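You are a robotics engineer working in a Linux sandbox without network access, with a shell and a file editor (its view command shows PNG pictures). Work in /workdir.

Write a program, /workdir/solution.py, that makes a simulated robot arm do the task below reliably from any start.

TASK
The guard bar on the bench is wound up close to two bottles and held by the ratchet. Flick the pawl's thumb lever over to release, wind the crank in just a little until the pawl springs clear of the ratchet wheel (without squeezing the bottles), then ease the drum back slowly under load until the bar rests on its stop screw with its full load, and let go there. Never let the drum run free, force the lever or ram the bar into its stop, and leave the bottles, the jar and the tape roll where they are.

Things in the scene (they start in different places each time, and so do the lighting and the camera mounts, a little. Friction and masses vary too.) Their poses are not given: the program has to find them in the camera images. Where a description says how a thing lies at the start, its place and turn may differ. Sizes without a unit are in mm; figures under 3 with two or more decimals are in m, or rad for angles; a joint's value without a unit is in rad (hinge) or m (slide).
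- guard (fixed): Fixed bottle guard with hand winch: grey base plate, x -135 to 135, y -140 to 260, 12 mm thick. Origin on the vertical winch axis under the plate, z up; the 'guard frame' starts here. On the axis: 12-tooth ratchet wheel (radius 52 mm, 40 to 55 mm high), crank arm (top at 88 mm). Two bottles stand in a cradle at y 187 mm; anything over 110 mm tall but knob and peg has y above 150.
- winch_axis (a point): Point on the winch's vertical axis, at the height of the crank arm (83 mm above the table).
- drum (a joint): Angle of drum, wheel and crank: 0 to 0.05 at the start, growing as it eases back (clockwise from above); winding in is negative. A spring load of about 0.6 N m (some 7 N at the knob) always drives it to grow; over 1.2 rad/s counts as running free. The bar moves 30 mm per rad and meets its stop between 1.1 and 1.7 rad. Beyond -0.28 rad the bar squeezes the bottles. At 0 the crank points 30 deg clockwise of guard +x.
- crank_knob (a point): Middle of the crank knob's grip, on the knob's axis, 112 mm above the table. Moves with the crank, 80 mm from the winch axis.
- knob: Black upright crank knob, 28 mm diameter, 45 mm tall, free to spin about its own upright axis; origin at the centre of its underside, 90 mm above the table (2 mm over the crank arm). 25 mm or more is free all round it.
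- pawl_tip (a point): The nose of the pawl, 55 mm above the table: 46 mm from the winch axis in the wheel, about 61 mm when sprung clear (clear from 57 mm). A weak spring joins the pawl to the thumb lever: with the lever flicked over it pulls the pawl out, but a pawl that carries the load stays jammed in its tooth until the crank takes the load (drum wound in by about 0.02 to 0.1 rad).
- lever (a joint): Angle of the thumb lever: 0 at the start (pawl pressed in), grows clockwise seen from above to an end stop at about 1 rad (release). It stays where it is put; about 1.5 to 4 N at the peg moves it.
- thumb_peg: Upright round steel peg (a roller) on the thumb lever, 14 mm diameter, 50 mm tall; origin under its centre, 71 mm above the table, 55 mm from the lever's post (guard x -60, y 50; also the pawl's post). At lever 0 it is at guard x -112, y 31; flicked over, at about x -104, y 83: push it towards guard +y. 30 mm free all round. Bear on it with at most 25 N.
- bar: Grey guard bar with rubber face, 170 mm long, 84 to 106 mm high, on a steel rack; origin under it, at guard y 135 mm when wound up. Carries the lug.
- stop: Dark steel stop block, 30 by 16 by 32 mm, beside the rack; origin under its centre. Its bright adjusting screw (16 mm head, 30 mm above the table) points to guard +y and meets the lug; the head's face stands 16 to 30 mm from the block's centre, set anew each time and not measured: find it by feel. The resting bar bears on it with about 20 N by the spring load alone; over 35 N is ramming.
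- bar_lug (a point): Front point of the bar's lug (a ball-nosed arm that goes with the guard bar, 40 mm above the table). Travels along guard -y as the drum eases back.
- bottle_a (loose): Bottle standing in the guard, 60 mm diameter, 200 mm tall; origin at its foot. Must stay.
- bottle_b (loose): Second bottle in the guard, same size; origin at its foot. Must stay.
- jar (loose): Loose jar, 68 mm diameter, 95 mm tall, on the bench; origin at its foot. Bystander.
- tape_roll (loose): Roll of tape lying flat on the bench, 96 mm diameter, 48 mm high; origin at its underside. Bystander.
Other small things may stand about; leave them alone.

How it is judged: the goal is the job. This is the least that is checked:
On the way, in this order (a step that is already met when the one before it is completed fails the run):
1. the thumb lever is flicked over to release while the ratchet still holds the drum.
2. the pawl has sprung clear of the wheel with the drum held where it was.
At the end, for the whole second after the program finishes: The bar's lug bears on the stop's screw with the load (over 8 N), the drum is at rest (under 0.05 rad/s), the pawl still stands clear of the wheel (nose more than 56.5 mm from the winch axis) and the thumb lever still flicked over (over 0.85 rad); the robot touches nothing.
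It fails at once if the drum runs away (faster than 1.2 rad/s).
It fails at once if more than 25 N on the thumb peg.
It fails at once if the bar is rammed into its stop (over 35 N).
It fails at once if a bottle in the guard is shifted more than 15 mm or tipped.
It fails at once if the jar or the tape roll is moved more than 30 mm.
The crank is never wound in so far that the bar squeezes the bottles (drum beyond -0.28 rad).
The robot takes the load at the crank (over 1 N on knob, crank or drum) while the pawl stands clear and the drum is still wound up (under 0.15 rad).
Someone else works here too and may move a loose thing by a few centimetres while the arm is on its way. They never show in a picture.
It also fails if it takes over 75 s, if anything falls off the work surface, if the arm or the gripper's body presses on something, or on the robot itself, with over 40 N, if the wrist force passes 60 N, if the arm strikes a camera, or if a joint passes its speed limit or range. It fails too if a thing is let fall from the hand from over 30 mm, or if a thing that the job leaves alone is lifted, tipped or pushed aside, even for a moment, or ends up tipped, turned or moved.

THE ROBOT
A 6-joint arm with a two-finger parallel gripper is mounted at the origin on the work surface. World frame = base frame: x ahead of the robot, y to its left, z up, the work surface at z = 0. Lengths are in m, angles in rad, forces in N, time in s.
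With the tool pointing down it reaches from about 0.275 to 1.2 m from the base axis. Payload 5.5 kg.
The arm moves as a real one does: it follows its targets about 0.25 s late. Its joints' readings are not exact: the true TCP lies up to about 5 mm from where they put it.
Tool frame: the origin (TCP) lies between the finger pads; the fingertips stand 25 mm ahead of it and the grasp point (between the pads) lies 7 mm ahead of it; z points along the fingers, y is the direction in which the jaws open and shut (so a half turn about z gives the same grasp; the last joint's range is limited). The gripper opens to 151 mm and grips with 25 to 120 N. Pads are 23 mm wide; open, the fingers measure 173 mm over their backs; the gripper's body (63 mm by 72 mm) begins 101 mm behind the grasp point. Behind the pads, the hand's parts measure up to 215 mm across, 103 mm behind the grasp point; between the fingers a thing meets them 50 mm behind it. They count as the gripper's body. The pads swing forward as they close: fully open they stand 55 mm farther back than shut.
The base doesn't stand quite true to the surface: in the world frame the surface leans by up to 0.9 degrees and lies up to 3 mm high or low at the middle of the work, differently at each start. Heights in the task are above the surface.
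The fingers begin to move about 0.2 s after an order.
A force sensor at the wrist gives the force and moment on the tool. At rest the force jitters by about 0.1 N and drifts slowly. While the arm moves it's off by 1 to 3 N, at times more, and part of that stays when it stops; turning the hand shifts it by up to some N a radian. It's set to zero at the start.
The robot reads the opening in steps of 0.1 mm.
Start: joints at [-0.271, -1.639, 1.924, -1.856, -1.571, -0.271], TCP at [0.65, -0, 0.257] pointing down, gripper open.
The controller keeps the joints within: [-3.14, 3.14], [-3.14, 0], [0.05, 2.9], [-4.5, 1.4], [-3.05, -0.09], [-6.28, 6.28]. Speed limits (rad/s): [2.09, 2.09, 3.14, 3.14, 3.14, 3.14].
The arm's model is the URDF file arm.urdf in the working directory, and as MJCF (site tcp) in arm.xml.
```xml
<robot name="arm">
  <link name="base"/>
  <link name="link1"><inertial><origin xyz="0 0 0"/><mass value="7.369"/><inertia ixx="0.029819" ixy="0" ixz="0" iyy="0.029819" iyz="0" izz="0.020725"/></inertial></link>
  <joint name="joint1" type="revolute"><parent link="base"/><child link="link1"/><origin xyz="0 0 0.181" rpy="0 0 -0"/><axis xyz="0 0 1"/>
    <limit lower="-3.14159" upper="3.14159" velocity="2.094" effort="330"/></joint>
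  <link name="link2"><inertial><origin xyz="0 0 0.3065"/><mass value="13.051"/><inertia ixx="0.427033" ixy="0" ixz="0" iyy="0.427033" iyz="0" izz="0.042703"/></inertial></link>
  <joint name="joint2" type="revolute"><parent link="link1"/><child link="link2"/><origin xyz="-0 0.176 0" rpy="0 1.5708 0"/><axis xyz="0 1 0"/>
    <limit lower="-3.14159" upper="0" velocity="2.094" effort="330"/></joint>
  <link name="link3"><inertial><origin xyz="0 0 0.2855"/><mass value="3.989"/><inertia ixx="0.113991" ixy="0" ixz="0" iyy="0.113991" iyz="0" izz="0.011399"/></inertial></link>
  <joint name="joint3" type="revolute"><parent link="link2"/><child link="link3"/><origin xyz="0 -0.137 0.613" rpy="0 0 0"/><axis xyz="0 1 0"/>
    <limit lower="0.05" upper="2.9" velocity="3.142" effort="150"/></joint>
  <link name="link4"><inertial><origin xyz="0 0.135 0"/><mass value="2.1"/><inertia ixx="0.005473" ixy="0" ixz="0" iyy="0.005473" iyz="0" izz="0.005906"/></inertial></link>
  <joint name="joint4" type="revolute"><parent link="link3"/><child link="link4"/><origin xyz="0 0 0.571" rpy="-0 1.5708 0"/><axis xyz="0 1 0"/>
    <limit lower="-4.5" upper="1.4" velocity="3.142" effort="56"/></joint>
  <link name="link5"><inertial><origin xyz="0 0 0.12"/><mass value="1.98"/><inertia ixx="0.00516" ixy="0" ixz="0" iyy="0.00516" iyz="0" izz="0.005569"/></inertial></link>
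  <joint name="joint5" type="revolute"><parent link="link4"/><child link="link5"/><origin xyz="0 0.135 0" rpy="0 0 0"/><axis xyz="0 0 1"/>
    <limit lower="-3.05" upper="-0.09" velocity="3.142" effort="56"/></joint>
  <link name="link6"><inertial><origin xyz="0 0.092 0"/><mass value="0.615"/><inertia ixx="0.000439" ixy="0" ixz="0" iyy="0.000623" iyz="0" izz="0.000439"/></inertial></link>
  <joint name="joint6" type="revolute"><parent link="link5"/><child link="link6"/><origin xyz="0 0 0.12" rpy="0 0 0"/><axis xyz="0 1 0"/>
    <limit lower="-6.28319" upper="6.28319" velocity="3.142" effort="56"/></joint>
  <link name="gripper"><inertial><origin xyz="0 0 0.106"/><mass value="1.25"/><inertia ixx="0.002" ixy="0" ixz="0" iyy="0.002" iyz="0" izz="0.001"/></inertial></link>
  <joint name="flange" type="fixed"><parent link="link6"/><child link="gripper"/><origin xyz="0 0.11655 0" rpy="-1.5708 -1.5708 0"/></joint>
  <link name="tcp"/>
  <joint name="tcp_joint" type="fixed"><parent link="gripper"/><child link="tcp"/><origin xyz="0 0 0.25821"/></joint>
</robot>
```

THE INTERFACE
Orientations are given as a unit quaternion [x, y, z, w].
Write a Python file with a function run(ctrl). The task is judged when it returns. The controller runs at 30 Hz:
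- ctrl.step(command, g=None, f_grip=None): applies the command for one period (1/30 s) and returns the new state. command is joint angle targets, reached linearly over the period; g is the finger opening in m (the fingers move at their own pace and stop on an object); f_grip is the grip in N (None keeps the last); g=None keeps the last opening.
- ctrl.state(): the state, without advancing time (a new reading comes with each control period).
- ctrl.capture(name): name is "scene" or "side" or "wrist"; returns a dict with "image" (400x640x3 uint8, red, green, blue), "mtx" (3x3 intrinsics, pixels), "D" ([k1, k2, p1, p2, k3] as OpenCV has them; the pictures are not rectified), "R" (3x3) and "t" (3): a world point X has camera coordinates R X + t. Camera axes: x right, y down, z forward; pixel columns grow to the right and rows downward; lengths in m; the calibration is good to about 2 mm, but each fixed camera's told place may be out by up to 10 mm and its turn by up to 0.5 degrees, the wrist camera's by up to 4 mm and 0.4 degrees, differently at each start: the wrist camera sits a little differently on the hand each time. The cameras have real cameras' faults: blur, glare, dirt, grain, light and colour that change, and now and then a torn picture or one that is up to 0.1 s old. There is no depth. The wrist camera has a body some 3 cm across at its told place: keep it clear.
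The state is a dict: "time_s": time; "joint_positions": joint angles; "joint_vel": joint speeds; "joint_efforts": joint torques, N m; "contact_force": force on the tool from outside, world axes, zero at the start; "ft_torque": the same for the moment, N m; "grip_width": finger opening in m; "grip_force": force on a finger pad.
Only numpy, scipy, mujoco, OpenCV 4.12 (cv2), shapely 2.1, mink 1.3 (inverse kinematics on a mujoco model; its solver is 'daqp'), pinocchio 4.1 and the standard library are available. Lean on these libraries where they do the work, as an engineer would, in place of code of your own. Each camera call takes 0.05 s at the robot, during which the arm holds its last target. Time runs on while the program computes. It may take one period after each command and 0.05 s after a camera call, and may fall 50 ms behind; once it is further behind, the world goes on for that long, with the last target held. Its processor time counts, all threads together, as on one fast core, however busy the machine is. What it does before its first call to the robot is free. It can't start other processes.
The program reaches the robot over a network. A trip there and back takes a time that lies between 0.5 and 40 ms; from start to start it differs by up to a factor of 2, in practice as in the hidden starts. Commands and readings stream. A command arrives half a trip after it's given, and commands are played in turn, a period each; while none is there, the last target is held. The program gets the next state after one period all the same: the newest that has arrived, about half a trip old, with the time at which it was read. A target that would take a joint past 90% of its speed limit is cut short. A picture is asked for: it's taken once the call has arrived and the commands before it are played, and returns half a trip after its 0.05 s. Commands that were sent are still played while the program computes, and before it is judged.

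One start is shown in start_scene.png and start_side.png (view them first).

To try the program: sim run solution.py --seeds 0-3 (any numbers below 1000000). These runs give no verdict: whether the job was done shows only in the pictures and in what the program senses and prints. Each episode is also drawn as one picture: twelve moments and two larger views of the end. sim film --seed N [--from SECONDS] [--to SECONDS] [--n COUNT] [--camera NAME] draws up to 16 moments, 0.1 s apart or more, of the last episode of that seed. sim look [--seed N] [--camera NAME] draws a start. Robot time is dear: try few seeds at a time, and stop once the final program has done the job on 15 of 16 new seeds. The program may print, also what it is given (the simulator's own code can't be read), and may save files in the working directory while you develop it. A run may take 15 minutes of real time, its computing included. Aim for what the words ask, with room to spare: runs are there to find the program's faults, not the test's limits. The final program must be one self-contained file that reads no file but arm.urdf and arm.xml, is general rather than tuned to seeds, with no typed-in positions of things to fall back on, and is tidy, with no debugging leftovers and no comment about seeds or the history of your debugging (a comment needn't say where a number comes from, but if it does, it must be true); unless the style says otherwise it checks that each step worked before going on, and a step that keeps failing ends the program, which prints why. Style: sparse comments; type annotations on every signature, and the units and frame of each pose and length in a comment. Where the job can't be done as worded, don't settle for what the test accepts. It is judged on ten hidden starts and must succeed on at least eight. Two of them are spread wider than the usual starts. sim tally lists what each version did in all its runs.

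View /workdir/start_scene.png

View /workdir/start_side.png

```bash
cd /workdir; ls -la; cat arm.xml; sim --help; sim run --help; sim look --help; sim film --help; nproc
```

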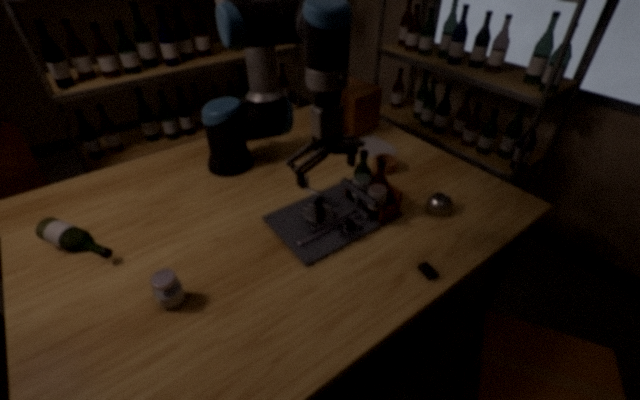

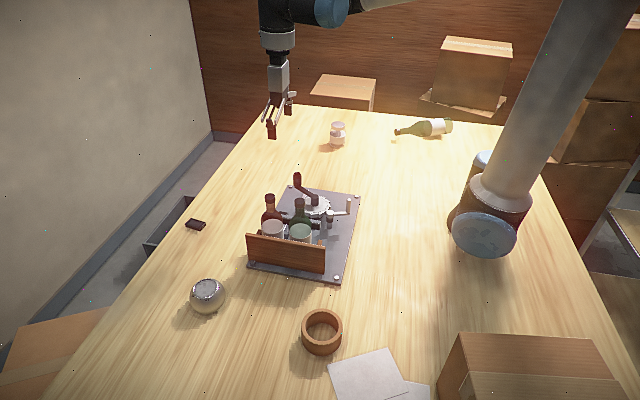

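```text
total 732
drwxr-xr-x  3 agent agent   4096 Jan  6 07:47 .
drwxr-xr-x 23 root  root    4096 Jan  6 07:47 ..
-rw-r--r--  1 agent agent   2863 Jan  1  1970 arm.urdf
-rw-r--r--  1 agent agent   1917 Jan  1  1970 arm.xml
drwxr-xr-x  2 agent agent   4096 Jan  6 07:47 pics
-rw-r--r--  1 agent agent 342506 Jan  1  1970 start_scene.png
-rw-r--r--  1 agent agent 384347 Jan  1  1970 start_side.png
<mujoco model="arm">
  <compiler angle="radian" eulerseq="XYZ"/>
  <worldbody>
    <body name="link1" pos="0 0 0.181" euler="0 0 -0">
      <joint name="joint1" axis="0 0 1" range="-3.14159 3.14159" armature="7.42"/>
      <inertial pos="0 0 0" mass="7.369" fullinertia="0.029819 0.029819 0.020725 0 0 0"/>
      <body name="link2" pos="-0 0.176 0" euler="0 1.5708 0">
        <joint name="joint2" axis="0 1 0" range="-3.14159 0" armature="7.43"/>
        <inertial pos="0 0 0.3065" mass="13.051" fullinertia="0.427033 0.427033 0.042703 0 0 0"/>
        <body name="link3" pos="0 -0.137 0.613" euler="0 0 0">
          <joint name="joint3" axis="0 1 0" range="0.05 2.9" armature="2.79"/>
          <inertial pos="0 0 0.2855" mass="3.989" fullinertia="0.113991 0.113991 0.011399 0 0 0"/>
          <body name="link4" pos="0 0 0.571" euler="-0 1.5708 0">
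            <joint name="joint4" axis="0 1 0" range="-4.5 1.4" armature="0.85"/>
            <inertial pos="0 0.135 0" mass="2.1" fullinertia="0.005473 0.005473 0.005906 0 0 0"/>
            <body name="link5" pos="0 0.135 0" euler="0 0 0">
              <joint name="joint5" axis="0 0 1" range="-3.05 -0.09" armature="0.842"/>
              <inertial pos="0 0 0.12" mass="1.98" fullinertia="0.00516 0.00516 0.005569 0 0 0"/>
              <body name="link6" pos="0 0 0.12" euler="0 0 0">
                <joint name="joint6" axis="0 1 0" range="-6.28319 6.28319" armature="0.833"/>
                <inertial pos="0 0.092 0" mass="0.615" fullinertia="0.000439 0.000623 0.000439 0 0 0"/>
                <body name="gripper" pos="0 0.11655 0" euler="-1.5708 -1.5708 0">
                  <inertial pos="0 0 0.106" mass="1.25" diaginertia="0.002 0.002 0.001"/>
                  <site name="tcp" pos="0 0 0.25821"/>
                </body>
              </body>
            </body>
          </body>
        </body>
      </body>
    </body>
  </worldbody>
</mujoco>usage: sim [-h] {run,look,film,tally} ...

positional arguments:
  {run,look,film,tally}

options:
  -h, --help            show this help message and exit
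usage: sim run [-h] [--seeds SEEDS] [--film] program

positional arguments:
  program

options:
  -h, --help     show this help message and exit
  --seeds SEEDS
  --film
usage: sim look [-h] [--seed SEED] [--camera CAMERA]

options:
  -h, --help       show this help message and exit
  --seed SEED
  --camera CAMERA
usage: sim film [-h] [--seed SEED] [--from START] [--to STOP] [--n N]
                [--camera CAMERA]

options:
  -h, --help       show this help message and exit
  --seed SEED
  --from START
  --to STOP
  --n N
  --camera CAMERA
4
```

```bash
cd /workdir; for s in 0 1 2; do sim look --seed $s; done; sim look --seed 0 --camera wrist; ls pics; which python python3; python3 -c "import cv2,scipy,matplotlib"
```

```text
picture: /workdir/pics/look_1.png
picture: /workdir/pics/look_2.png
picture: /workdir/pics/look_3.png
picture: /workdir/pics/look_4.png
look_1.png
look_2.png
look_3.png
look_4.png
/bin/python
/bin/python3
Traceback (most recent call last):
  File "<string>", line 1, in <module>
    import cv2,scipy,matplotlib
ModuleNotFoundError: No module named 'matplotlib'
```

View /workdir/pics/look_1.png

View /workdir/pics/look_2.png

View /workdir/pics/look_3.png

View /workdir/pics/look_4.png

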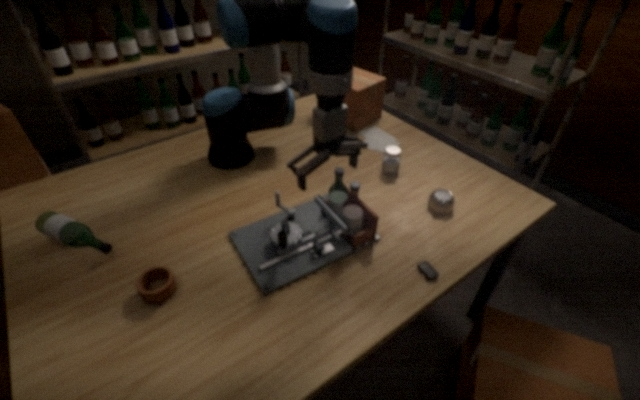

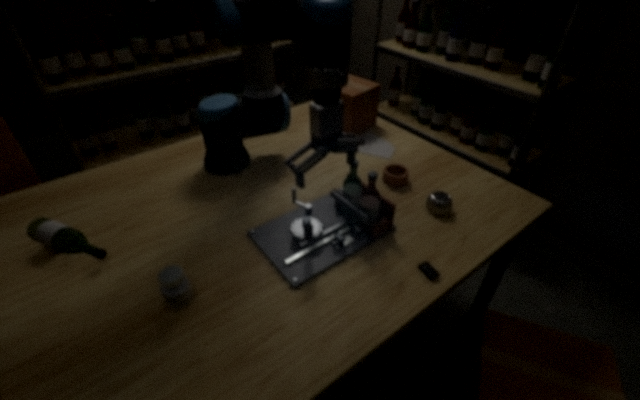

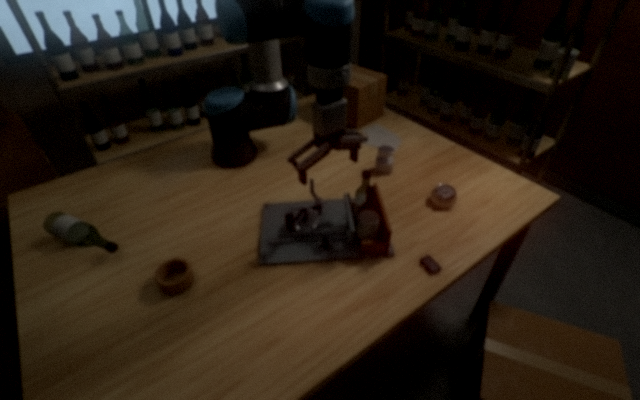

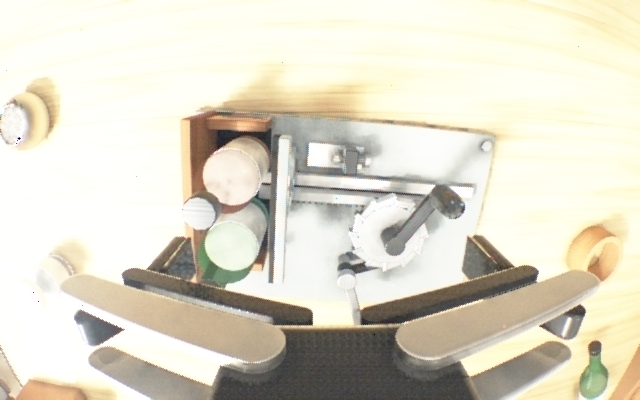

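```bash
cd /workdir; mkdir -p data; cat > probe.py <<'E'
import numpy as np, mujoco, pickle, cv2, time, os
def run(ctrl):
    m=mujoco.MjModel.from_xml_path('arm.xml'); d=mujoco.MjData(m)
    s=ctrl.state(); print(s)
    d.qpos[:]=s['joint_positions']; mujoco.mj_kinematics(m,d)
    p=d.site_xpos[0].copy(); R=d.site_xmat[0].reshape(3,3).copy(); print(p,R)
    for n in ['scene','side','wrist']:
        c=ctrl.capture(n); print(n,{k:v for k,v in c.items() if k!='image'}, -c['R'].T@c['t'])
    print('cam in tool',R.T@(-c['R'].T@c['t']-p), R.T@c['R'].T)
    print(os.getcwd())
E
sim run probe.py --seeds 0
```

```text
seed 0: ran (1.57 s)
  peaks (forces smoothed over 0.04 s; joint_speed as a share of its limit): {'wrist_N': 0.04, 'joint_speed': 0.0}
  printed:
    {'time_s': 0.0, 'joint_positions': array([-0.27101649, -1.63870905,  1.92423162, -1.85629371, -1.57079837,
           -0.27104309]), 'joint_vel': array([ 4.23624260e-04, -1.61375854e-04, -8.40973367e-04, -2.17022319e-04,
           -8.39771706e-04, -2.63290390e-05]), 'joint_efforts': array([-4.02323583e-01, -4.00479365e+01, -4.71860577e+01, -4.53108051e+00,
           -1.23951844e-02,  3.37820379e-03]), 'contact_force': array([0., 0., 0.]), 'ft_torque': array([-2.81595357e-05, -3.96213664e-04,  2.39673766e-04]), 'grip_force': 0.0, 'grip_width': 0.150804}
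    [ 6.49995849e-01 -1.31694416e-05  2.56993926e-01] [[ 9.99999999e-01  3.02827413e-05 -3.18866286e-05]
     [ 3.02828393e-05 -1.00000000e+00  3.07114101e-06]
     [-3.18865356e-05 -3.07210662e-06 -9.99999999e-01]]
    scene {'mtx': array([[358.16666667,   0.        , 320.33333333],
           [  0.        , 358.        , 199.83333333],
           [  0.        ,   0.        ,   1.        ]]), 'D': array([-0.028 ,  0.0185,  0.    ,  0.    ,  0.    ]), 'R': array([[ 0.5964649 ,  0.80257351,  0.01026599],
           [ 0.51829596, -0.37536342, -0.7684215 ],
           [-0.61286126,  0.46365727, -0.63986171]]), 't': array([-0.37021629, -0.16528171,  1.49201382])} [ 1.22088333 -0.45669798  0.83147713]
    side {'mtx': array([[366.73,   0.  , 320.78],
           [  0.  , 366.79, 191.74],
           [  0.  ,   0.  ,   1.  ]]), 'D': array([-3.283e-02,  3.659e-02, -2.300e-04,  3.000e-05, -1.260e-02]), 'R': array([[-0.97353681, -0.22788438,  0.01716924],
           [-0.14994973,  0.5802845 , -0.80049046],
           [ 0.17245623, -0.78188146, -0.59909952]]), 't': array([0.5280915 , 0.11188339, 1.15608921])} [0.33151862 0.95934432 0.77310715]
    wrist {'mtx': array([[344.15,   0.  , 319.5 ],
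           [  0.  , 344.16, 199.5 ],
           [  0.  ,   0.  ,   1.  ]]), 'D': array([-0.18486,  0.02   ,  0.     ,  0.     ,  0.     ]), 'R': array([[ 4.13704033e-04, -9.99999908e-01,  1.15053973e-04],
           [-9.47680757e-01, -3.55331918e-04,  3.19219447e-01],
           [-3.19219377e-01, -2.41096809e-04, -9.47680817e-01]]), 't': array([0.00334279, 0.55262071, 0.66683624])} [0.73657368 0.00369992 0.45554025]
    cam in tool [ 0.08657161 -0.00371108 -0.19854908] [[ 3.83417528e-04 -9.47690946e-01 -3.19189166e-01]
     [ 9.99999920e-01  3.25652871e-04  2.34341348e-04]
     [-1.18138305e-04 -3.19189230e-01  9.47690995e-01]]
    /workdir
1 run
```

```bash
cd /workdir; cat > probe.py <<'E'
import numpy as np, mujoco, pickle, cv2, time, os, mink
from scipy.spatial.transform import Rotation as Rot, Slerp
DT=1/30
class Arm:
    def __init__(s,ctrl):
        s.ctrl=ctrl; s.m=mujoco.MjModel.from_xml_path('arm.xml'); s.cfg=mink.Configuration(s.m)
        s.task=mink.FrameTask('tcp','site',1.0,1.0); s.st=ctrl.state(); s.cfg.update(s.st['joint_positions'])
        T=s.cfg.get_transform_frame_to_world('tcp','site'); s.p=T.translation(); s.R=T.rotation().as_matrix()
    def cmd(s,p,R,g=None):
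        s.task.set_target(mink.SE3.from_rotation_and_translation(mink.SO3.from_matrix(R),p))
        for _ in range(2):
            s.cfg.integrate_inplace(mink.solve_ik(s.cfg,[s.task],1.0,'daqp',1e-8),1.0)
        s.p,s.R=p,R; s.st=s.ctrl.step(s.cfg.q,g)
    def move(s,p,R,T,g=None):
        p0=s.p.copy(); sl=Slerp([0,1],Rot.from_matrix([s.R,R])); n=int(T/DT)
        for i in range(1,n+1):
            u=i/n; u=u**3*(10-15*u+6*u*u); s.cmd(p0+(np.array(p)-p0)*u,sl(u).as_matrix(),g)
    def wait(s,T):
        for i in range(int(T/DT)): s.cmd(s.p,s.R)
def down(yaw,tilt=0): return Rot.from_euler('z',yaw).as_matrix()@Rot.from_euler('y',tilt).as_matrix()@np.diag([1.,-1,-1])
def run(ctrl):
    a=Arm(ctrl); out=[]
    def cap(n='wrist'):
        c=ctrl.capture(n); c['name']=n; c['q']=a.st['joint_positions']; c['g']=a.st['grip_width']; out.append(c)
    cap('scene');cap('side');cap()
    a.move([.57,0,.33],down(0),1.2); a.wait(.6); cap(); cap('side')
    a.move([.57,-.05,.27],down(0),1.0); a.wait(.6); cap()
    a.move([.60,-.05,.28],down(-1.2),1.5,0.0); a.wait(.6); cap()
    a.move([.60,-.05,.28],down(0),1.5); a.wait(.6); cap()
    k=len(os.listdir('data')); pickle.dump(out,open(f'data/a{k}.pkl','wb'))
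    print(k)
E
sim run probe.py --seeds 0-5; cat > mont.py <<'E'
import pickle,sys,cv2,numpy as np
def mont(ims,cols,path):
    ims=list(ims)
    while len(ims)%cols: ims.append(np.zeros_like(ims[0]))
    cv2.imwrite(path,np.vstack([np.hstack(ims[i:i+cols]) for i in range(0,len(ims),cols)])[:,:,::-1])
E
python -c "
from mont import *
D=[pickle.load(open(f'data/a{k}.pkl','rb')) for k in range(6)]
mont([D[0][i]['image'] for i in (2,3,5,6,7,4)],2,'pics/m0.png')
mont([d[3]['image'] for d in D],2,'pics/m1.png')
"
```

```text
seed 0: ran (9.64 s)
  peaks (forces smoothed over 0.04 s; joint_speed as a share of its limit): {'wrist_N': 0.64, 'joint_speed': 0.45}
  printed:
    2
seed 1: ran (9.57 s)
  peaks (forces smoothed over 0.04 s; joint_speed as a share of its limit): {'wrist_N': 0.64, 'joint_speed': 0.45}
  printed:
    3
seed 2: ran (9.56 s)
  peaks (forces smoothed over 0.04 s; joint_speed as a share of its limit): {'wrist_N': 0.66, 'joint_speed': 0.45}
  printed:
    0
seed 3: ran (9.57 s)
  peaks (forces smoothed over 0.04 s; joint_speed as a share of its limit): {'wrist_N': 0.63, 'joint_speed': 0.45}
  printed:
    1
seed 4: ran (9.64 s)
  peaks (forces smoothed over 0.04 s; joint_speed as a share of its limit): {'wrist_N': 0.65, 'joint_speed': 0.45}
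  printed:
    5
seed 5: ran (9.64 s)
  peaks (forces smoothed over 0.04 s; joint_speed as a share of its limit): {'wrist_N': 0.64, 'joint_speed': 0.45}
  printed:
    4
seed 0 drawn, picture: /workdir/pics/film_7_0.png
seed 1 drawn, picture: /workdir/pics/film_7_1.png
seed 2 drawn, picture: /workdir/pics/film_7_2.png
seed 3 drawn, picture: /workdir/pics/film_7_3.png
seed 4 drawn, picture: /workdir/pics/film_7_4.png
seed 5 drawn, picture: /workdir/pics/film_7_5.png
6 run
```

View /workdir/pics/m0.png

View /workdir/pics/m1.png

View /workdir/pics/film_7_0.png

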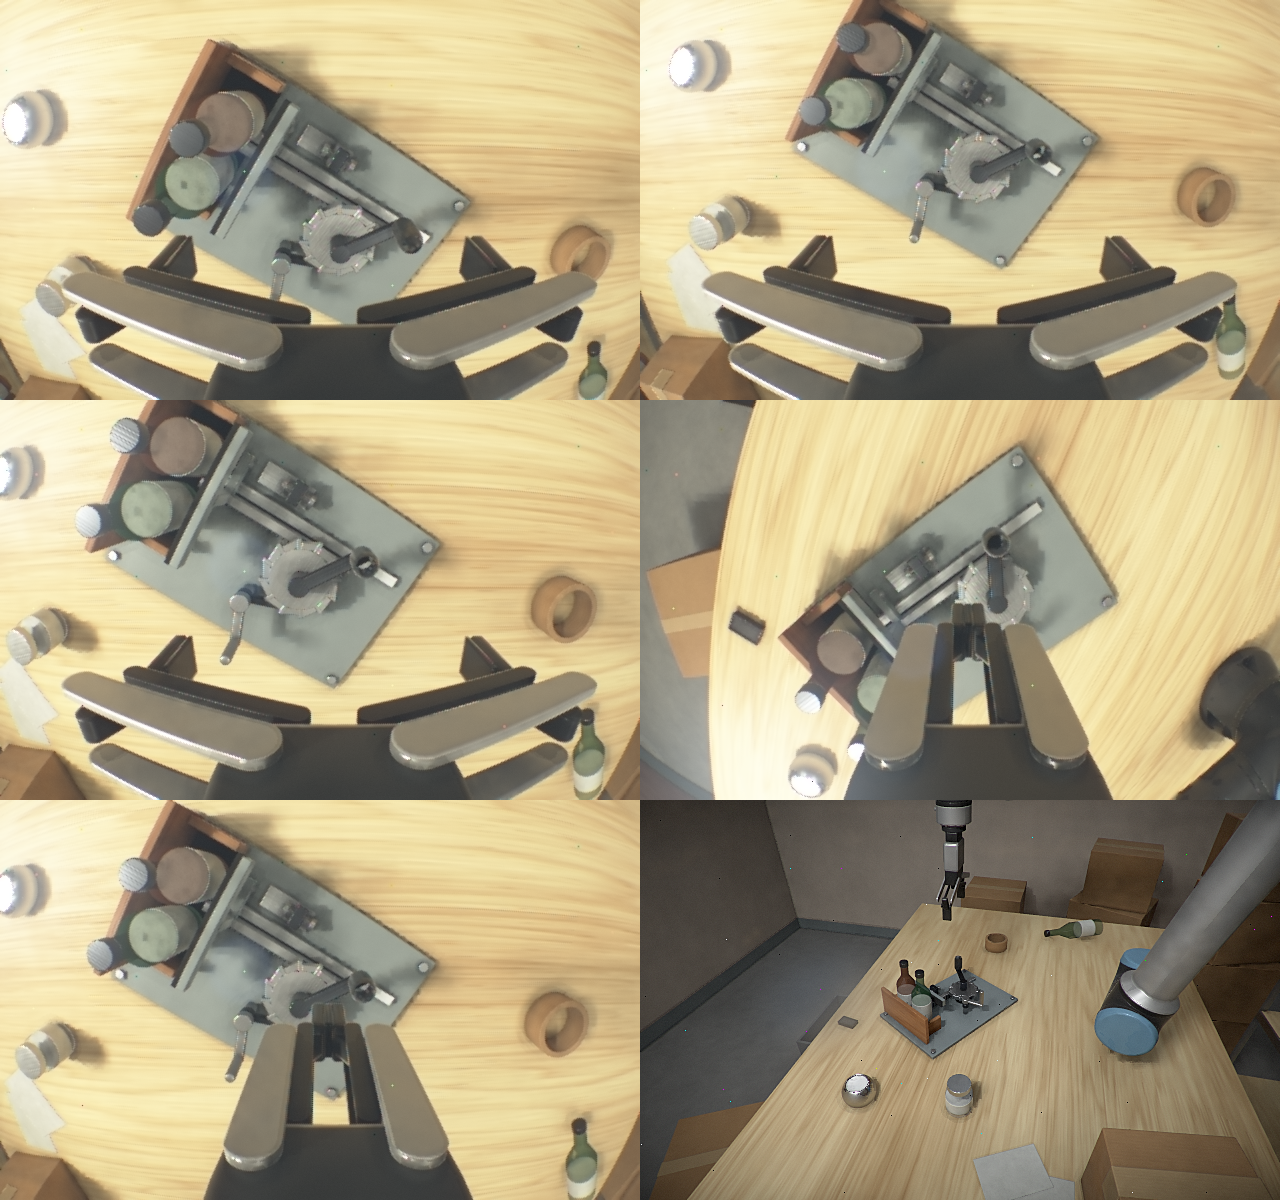

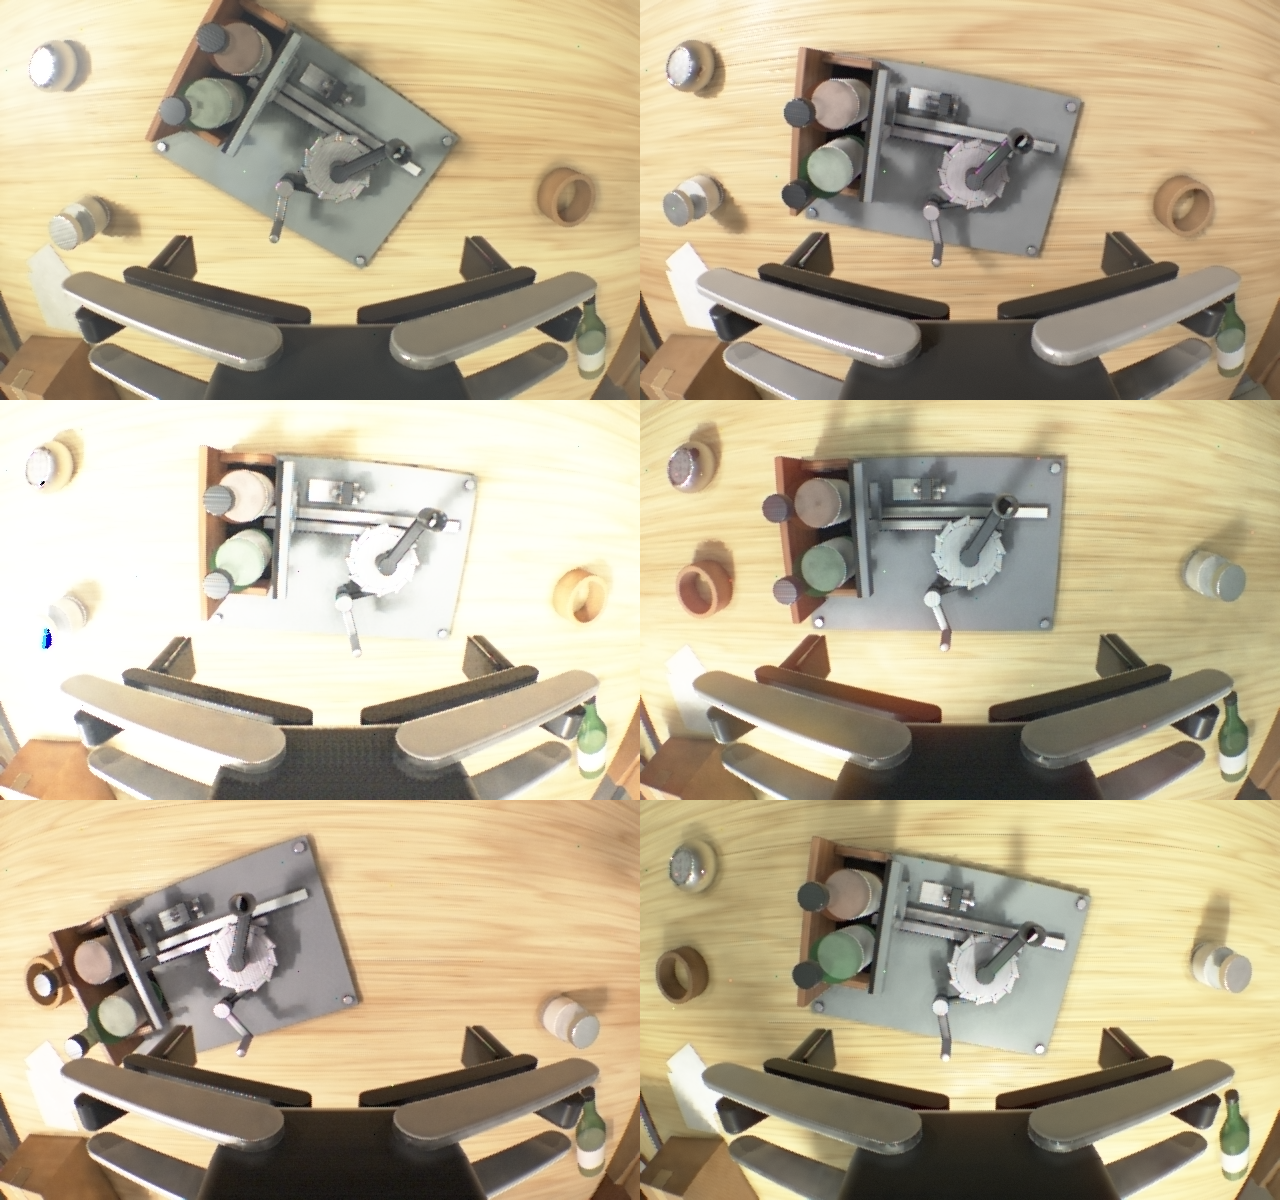

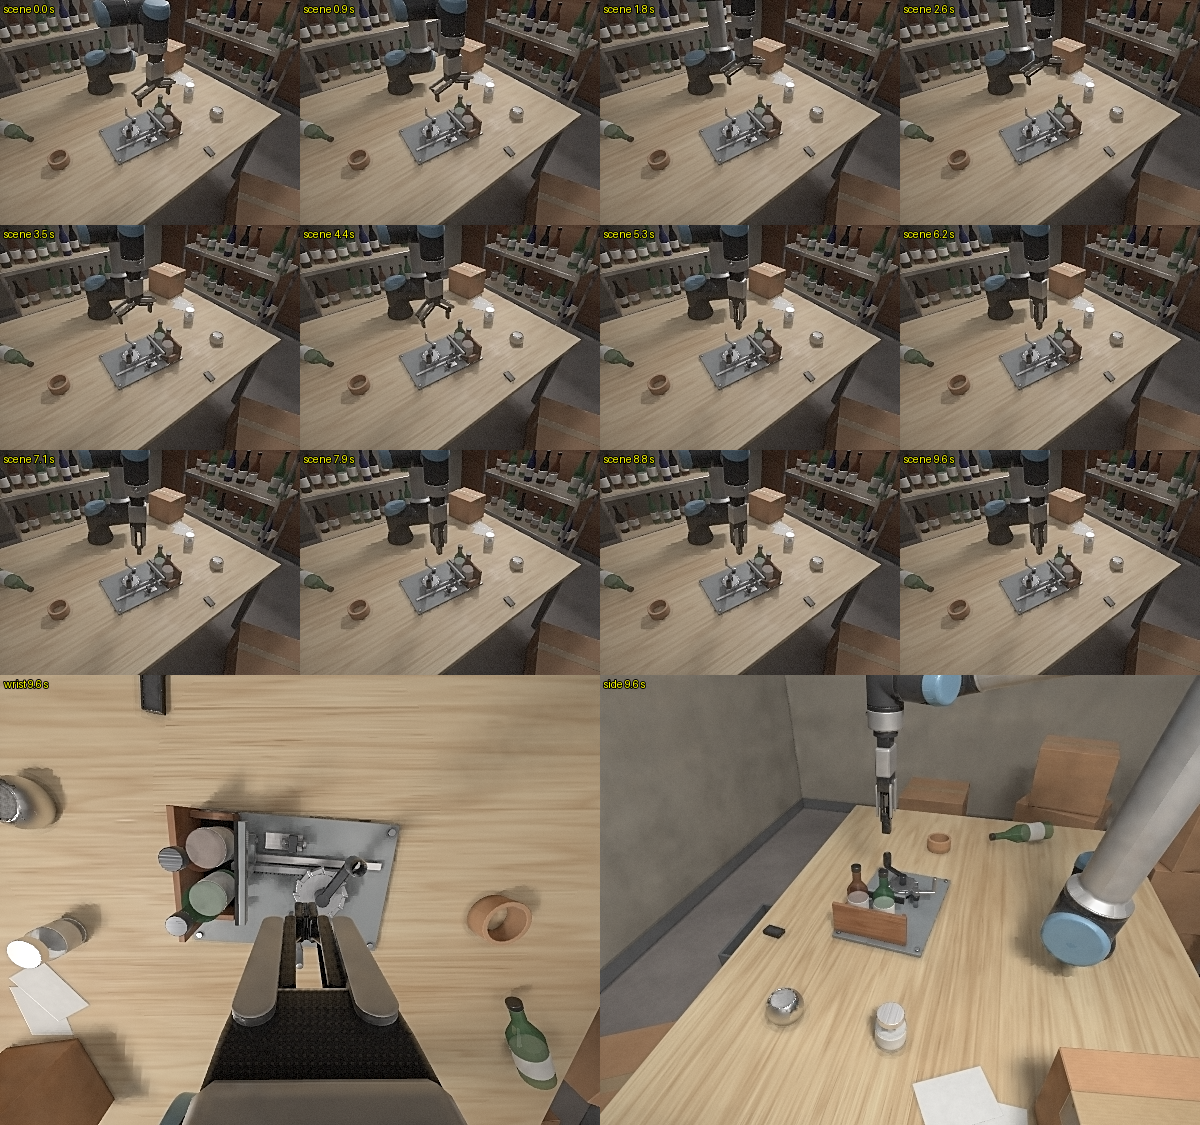

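```bash
cd /workdir; python -c "
from mont import *
import mujoco
D=[pickle.load(open(f'data/a{k}.pkl','rb')) for k in range(6)]
m=mujoco.MjModel.from_xml_path('arm.xml'); d=mujoco.MjData(m)
np.set_printoptions(precision=4,suppress=True)
for k in (0,1,2):
  for c in D[k]:
    if c['name']!='wrist': continue
    d.qpos[:]=c['q']; mujoco.mj_kinematics(m,d); p=d.site_xpos[0];R=d.site_xmat[0].reshape(3,3)
    print(k,p,R.T@(-c['R'].T@c['t']-p),cv2.Rodrigues(R.T@c['R'].T)[0].ravel(),c['g'])
mont([cv2.resize(D[k][5]['image'][30:300,170:470],None,fx=2.5,fy=2.5,interpolation=cv2.INTER_CUBIC) for k in (0,1,2,3)],2,'pics/m0.png')
"
```

View /workdir/pics/m0.png

```text
0 [0.65  0.    0.257] [ 0.0866 -0.0037 -0.1985] [-0.2551 -0.2548  1.5553] 0.150804
0 [ 0.5701 -0.      0.3299] [ 0.0865 -0.0037 -0.1986] [-0.2551 -0.2548  1.5553] 0.150804
0 [ 0.57   -0.0499  0.2701] [ 0.0866 -0.0037 -0.1985] [-0.2551 -0.2548  1.5553] 0.150804
0 [ 0.6  -0.05  0.28] [ 0.0866 -0.0037 -0.1986] [-0.255  -0.2549  1.5556] -0.0
0 [ 0.6  -0.05  0.28] [ 0.0865 -0.0037 -0.1985] [-0.2551 -0.2547  1.555 ] -0.0
1 [0.65  0.    0.257] [ 0.0866 -0.0037 -0.1985] [-0.2551 -0.2548  1.5553] 0.150804
1 [0.5701 0.     0.3299] [ 0.0865 -0.0037 -0.1986] [-0.2551 -0.2548  1.5554] 0.150804
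1 [ 0.57   -0.0499  0.2701] [ 0.0866 -0.0037 -0.1985] [-0.2551 -0.2548  1.5553] 0.150804
1 [ 0.6  -0.05  0.28] [ 0.0866 -0.0037 -0.1985] [-0.2551 -0.2549  1.5556] 0.0
1 [ 0.6  -0.05  0.28] [ 0.0866 -0.0037 -0.1985] [-0.2551 -0.2548  1.5551] -0.0
2 [ 0.65  -0.     0.257] [ 0.0866 -0.0037 -0.1985] [-0.2551 -0.2548  1.5554] 0.150804
2 [0.5701 0.     0.3299] [ 0.0865 -0.0037 -0.1986] [-0.2551 -0.2548  1.5553] 0.150804
2 [ 0.57   -0.0499  0.2701] [ 0.0866 -0.0037 -0.1985] [-0.2551 -0.2548  1.5553] 0.150804
2 [ 0.6  -0.05  0.28] [ 0.0866 -0.0037 -0.1985] [-0.2551 -0.2549  1.5557] 0.0
2 [ 0.6  -0.05  0.28] [ 0.0866 -0.0037 -0.1985] [-0.2551 -0.2548  1.555 ] 0.0
```

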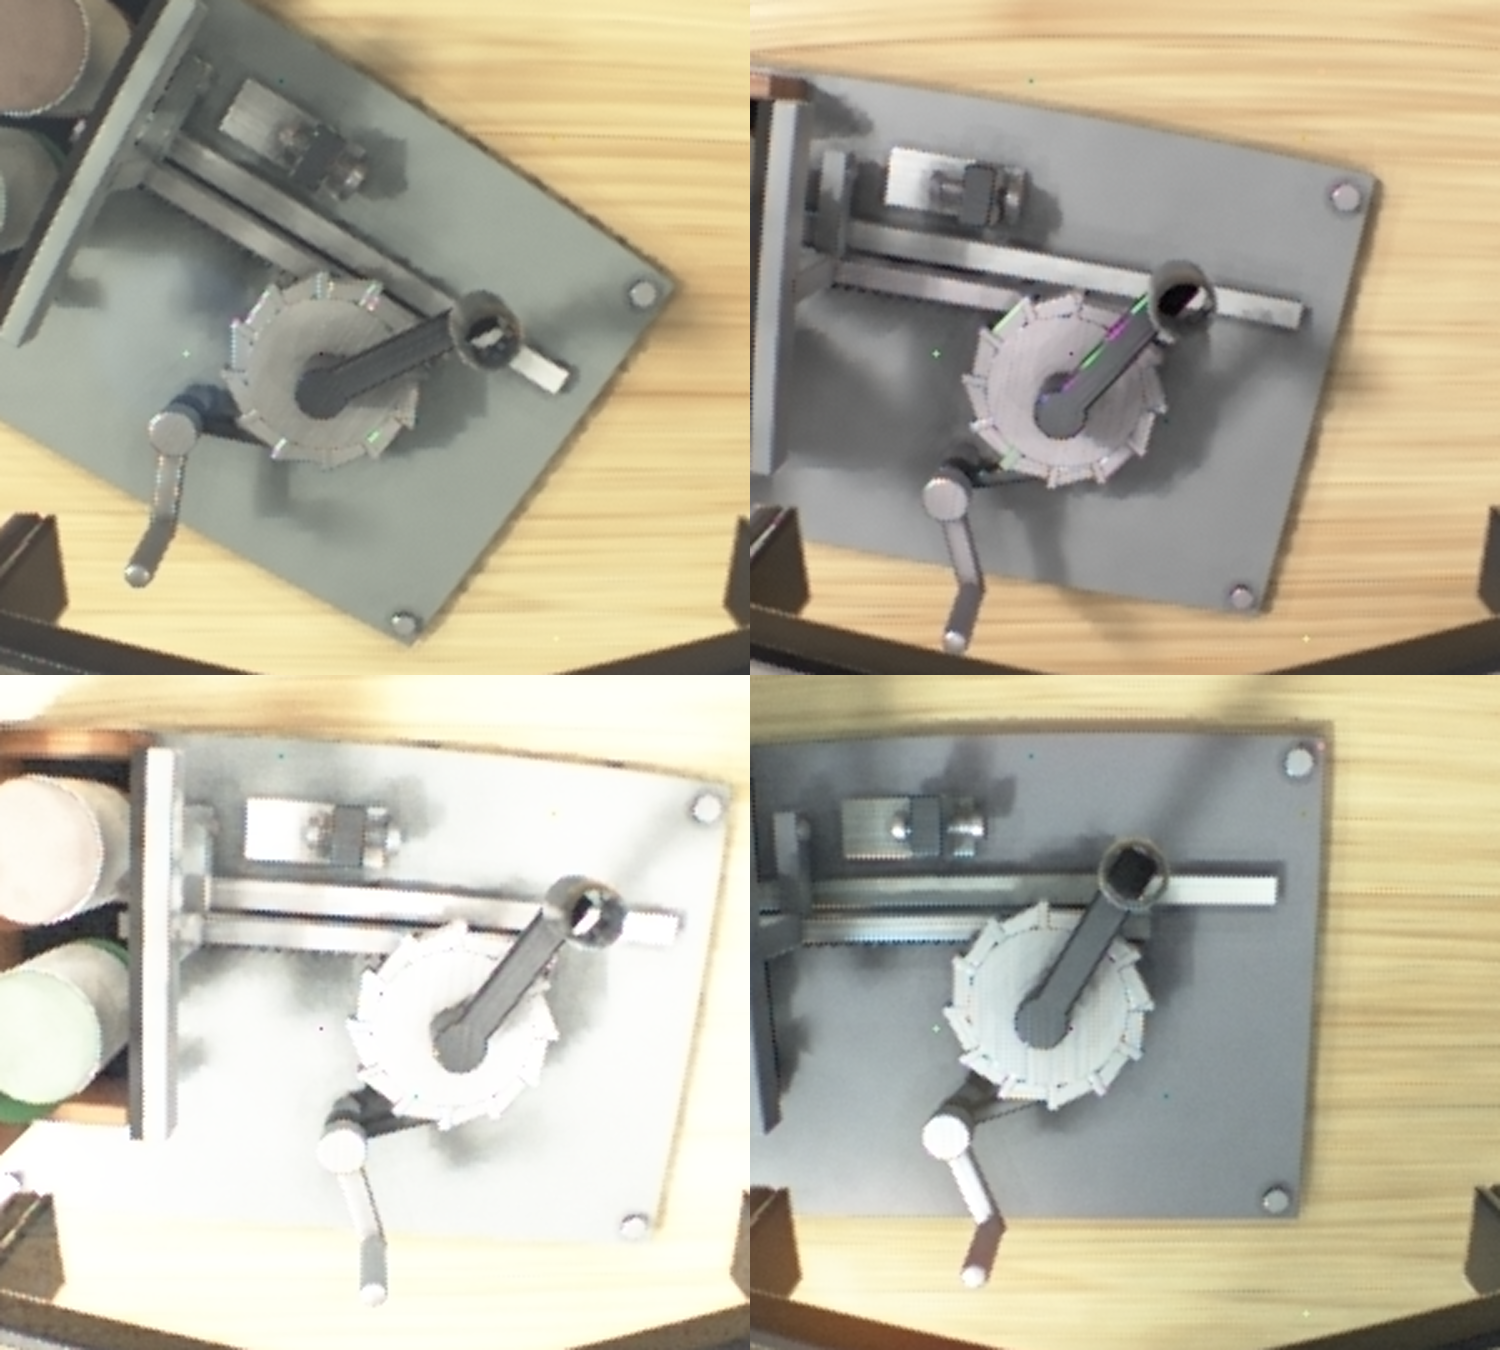

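```bash
cd /workdir; cat > vis.py <<'E'
import numpy as np, cv2
from scipy.spatial.transform import Rotation as Rot
def project(c,X,R=None,t=None):
    R=c['R'] if R is None else R; t=c['t'] if t is None else t
    P=X@R.T+t; x=P[...,:2]/P[...,2:]; r2=(x**2).sum(-1,keepdims=True); D=c['D']; K=c['mtx']
    r2=np.minimum(r2,2.0)
    x=x*(1+D[0]*r2+D[1]*r2**2+D[4]*r2**3)
    return x*[K[0,0],K[1,1]]+K[:2,2]
def line(a,b,z,step=.01):
    a=np.array(a,float);b=np.array(b,float);n=max(2,int(np.linalg.norm(b-a)/step)+1)
    p=np.linspace(a,b,n); t=(b-a)/np.linalg.norm(b-a)
    return np.c_[p,np.full(n,z),np.tile([t[1],-t[0],0],(n,1))]
def circle(c,r,z,n,a0=0,a1=2*np.pi):
    a=a0+(np.arange(n)+.5)*(a1-a0)/n; u=np.c_[np.cos(a),np.sin(a)]
    return np.c_[np.array(c)+r*u,np.full(n,z),u,np.zeros(n)]
def rz(a): return Rot.from_euler('z',a).as_matrix()
def coarse(c,parts,cell=.004,half=.4):
    cen=-c['R'].T@c['t']; n=int(2*half/cell); o=np.array([cen[0]-.08-half,cen[1]-half])
    gx,gy=np.meshgrid(o[0]+cell*np.arange(n),o[1]+cell*np.arange(n))
    im=cv2.GaussianBlur(np.log(c['image'].astype(np.float32)+20),(0,0),1.0)
    maps=[]
    for P in parts:
        uv=project(c,np.dstack([gx,gy,np.full_like(gx,P[0,2])])).astype(np.float32)
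        top=cv2.remap(im,uv[...,0],uv[...,1],cv2.INTER_LINEAR,borderMode=cv2.BORDER_REPLICATE)
        ok=(uv[...,0]>3)&(uv[...,0]<636)&(uv[...,1]>3)&(uv[...,1]<262)
        dx=cv2.Sobel(top,cv2.CV_32F,1,0);dy=cv2.Sobel(top,cv2.CV_32F,0,1)
        e=(dx*dx+dy*dy).sum(2)+.3**2
        maps.append([cv2.GaussianBlur(m*ok/e,(0,0),.8) for m in ((dx*dx-dy*dy).sum(2),(2*dx*dy).sum(2))])
    pad=75; best=[]
    maps=[[np.pad(m,pad) for m in mm] for mm in maps]
    tot=sum(len(P) for P in parts)
    for yaw in np.radians(np.arange(-180,180,3)):
        S=np.zeros((n,n),np.float32); Rz=rz(yaw)
        for P,(A,B) in zip(parts,maps):
            ij=np.rint((P[:,:3]@Rz.T)[:,:2]/cell).astype(int)+pad; th=2*(np.arctan2(P[:,4],P[:,3])+yaw)
            for (i,j),cs,sn in zip(ij,np.cos(th),np.sin(th)):
                S+=np.float32(cs)*A[j:j+n,i:i+n]+np.float32(sn)*B[j:j+n,i:i+n]
        j,i=np.unravel_index(S.argmax(),S.shape); best.append((S[j,i]/tot,o[0]+i*cell,o[1]+j*cell,yaw))
    return np.array(best)
plate=np.vstack([line((-.135,.13),(-.135,-.13),.012,.015),line((-.125,-.14),(.125,-.14),.012,.015),line((.135,-.13),(.135,.13),.012,.015)])
wheel=circle((0,0),.05,.055,20)
def ortho(c,pose,z,cell=.0005,ext=(-.16,.16,-.16,.2)):
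    gx,gy=np.meshgrid(np.arange(ext[0],ext[1],cell),np.arange(ext[3],ext[2],-cell))
    X=np.dstack([gx,gy,np.full_like(gx,z)])@rz(pose[2]).T+[pose[0],pose[1],0]
    uv=project(c,X).astype(np.float32)
    return cv2.remap(c['image'],uv[...,0],uv[...,1],cv2.INTER_CUBIC)
E
python -c "
from mont import *
from vis import *
import time
np.set_printoptions(precision=3,suppress=True)
D=[pickle.load(open(f'data/a{k}.pkl','rb')) for k in range(6)]
ims=[]
for d in D:
  for i in (2,3,5):
    t=time.time();b=coarse(d[i],[plate,wheel]);k=b[:,0].argmax()
    far=np.abs((b[:,3]-b[k,3]+np.pi)%(2*np.pi)-np.pi)>.3
    print(b[k],b[far,0].max(),time.time()-t)
  ims.append(ortho(d[5],b[k,1:],.012))
mont(ims,3,'pics/m0.png')
"
```

View /workdir/pics/m0.png

```text
[ 0.459  0.545 -0.024  0.995] 0.45082610845565796 0.2454984188079834
[ 0.618  0.545 -0.024 -0.576] 0.5891913771629333 0.24492287635803223
[ 0.57   0.545 -0.022 -0.576] 0.4924403727054596 0.24043917655944824
[0.409 0.545 0.004 2.985] 0.39125165343284607 0.25371551513671875
[ 0.687  0.537 -0.02  -0.209] 0.6185672283172607 0.2424006462097168
[ 0.587  0.537 -0.018 -0.157] 0.4671819508075714 0.24776411056518555
[ 0.396  0.561 -0.084  1.466] 0.39454343914985657 0.243729829788208
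[ 0.453  0.553 -0.088  1.518] 0.43749043345451355 0.24244976043701172
[ 0.449  0.557 -0.09  -0.052] 0.3777087330818176 0.23993539810180664
[ 0.513  0.565 -0.012  1.571] 0.5123085379600525 0.24016761779785156
[ 0.683  0.565 -0.012  0.   ] 0.5378251671791077 0.2418832778930664
[ 0.702  0.565 -0.01   0.   ] 0.5367343425750732 0.24152398109436035
[0.502 0.565 0.112 0.314] 0.4267693758010864 0.24584197998046875
[0.693 0.561 0.112 0.314] 0.5190569162368774 0.2413797378540039
[0.665 0.561 0.114 0.314] 0.46463942527770996 0.24353361129760742
[ 0.44   0.553 -0.012  2.932] 0.42734262347221375 0.24585628509521484
[ 0.599  0.541 -0.032 -0.209] 0.5552329421043396 0.24734902381896973
[ 0.568  0.541 -0.03  -0.209] 0.47808387875556946 0.24547719955444336
```

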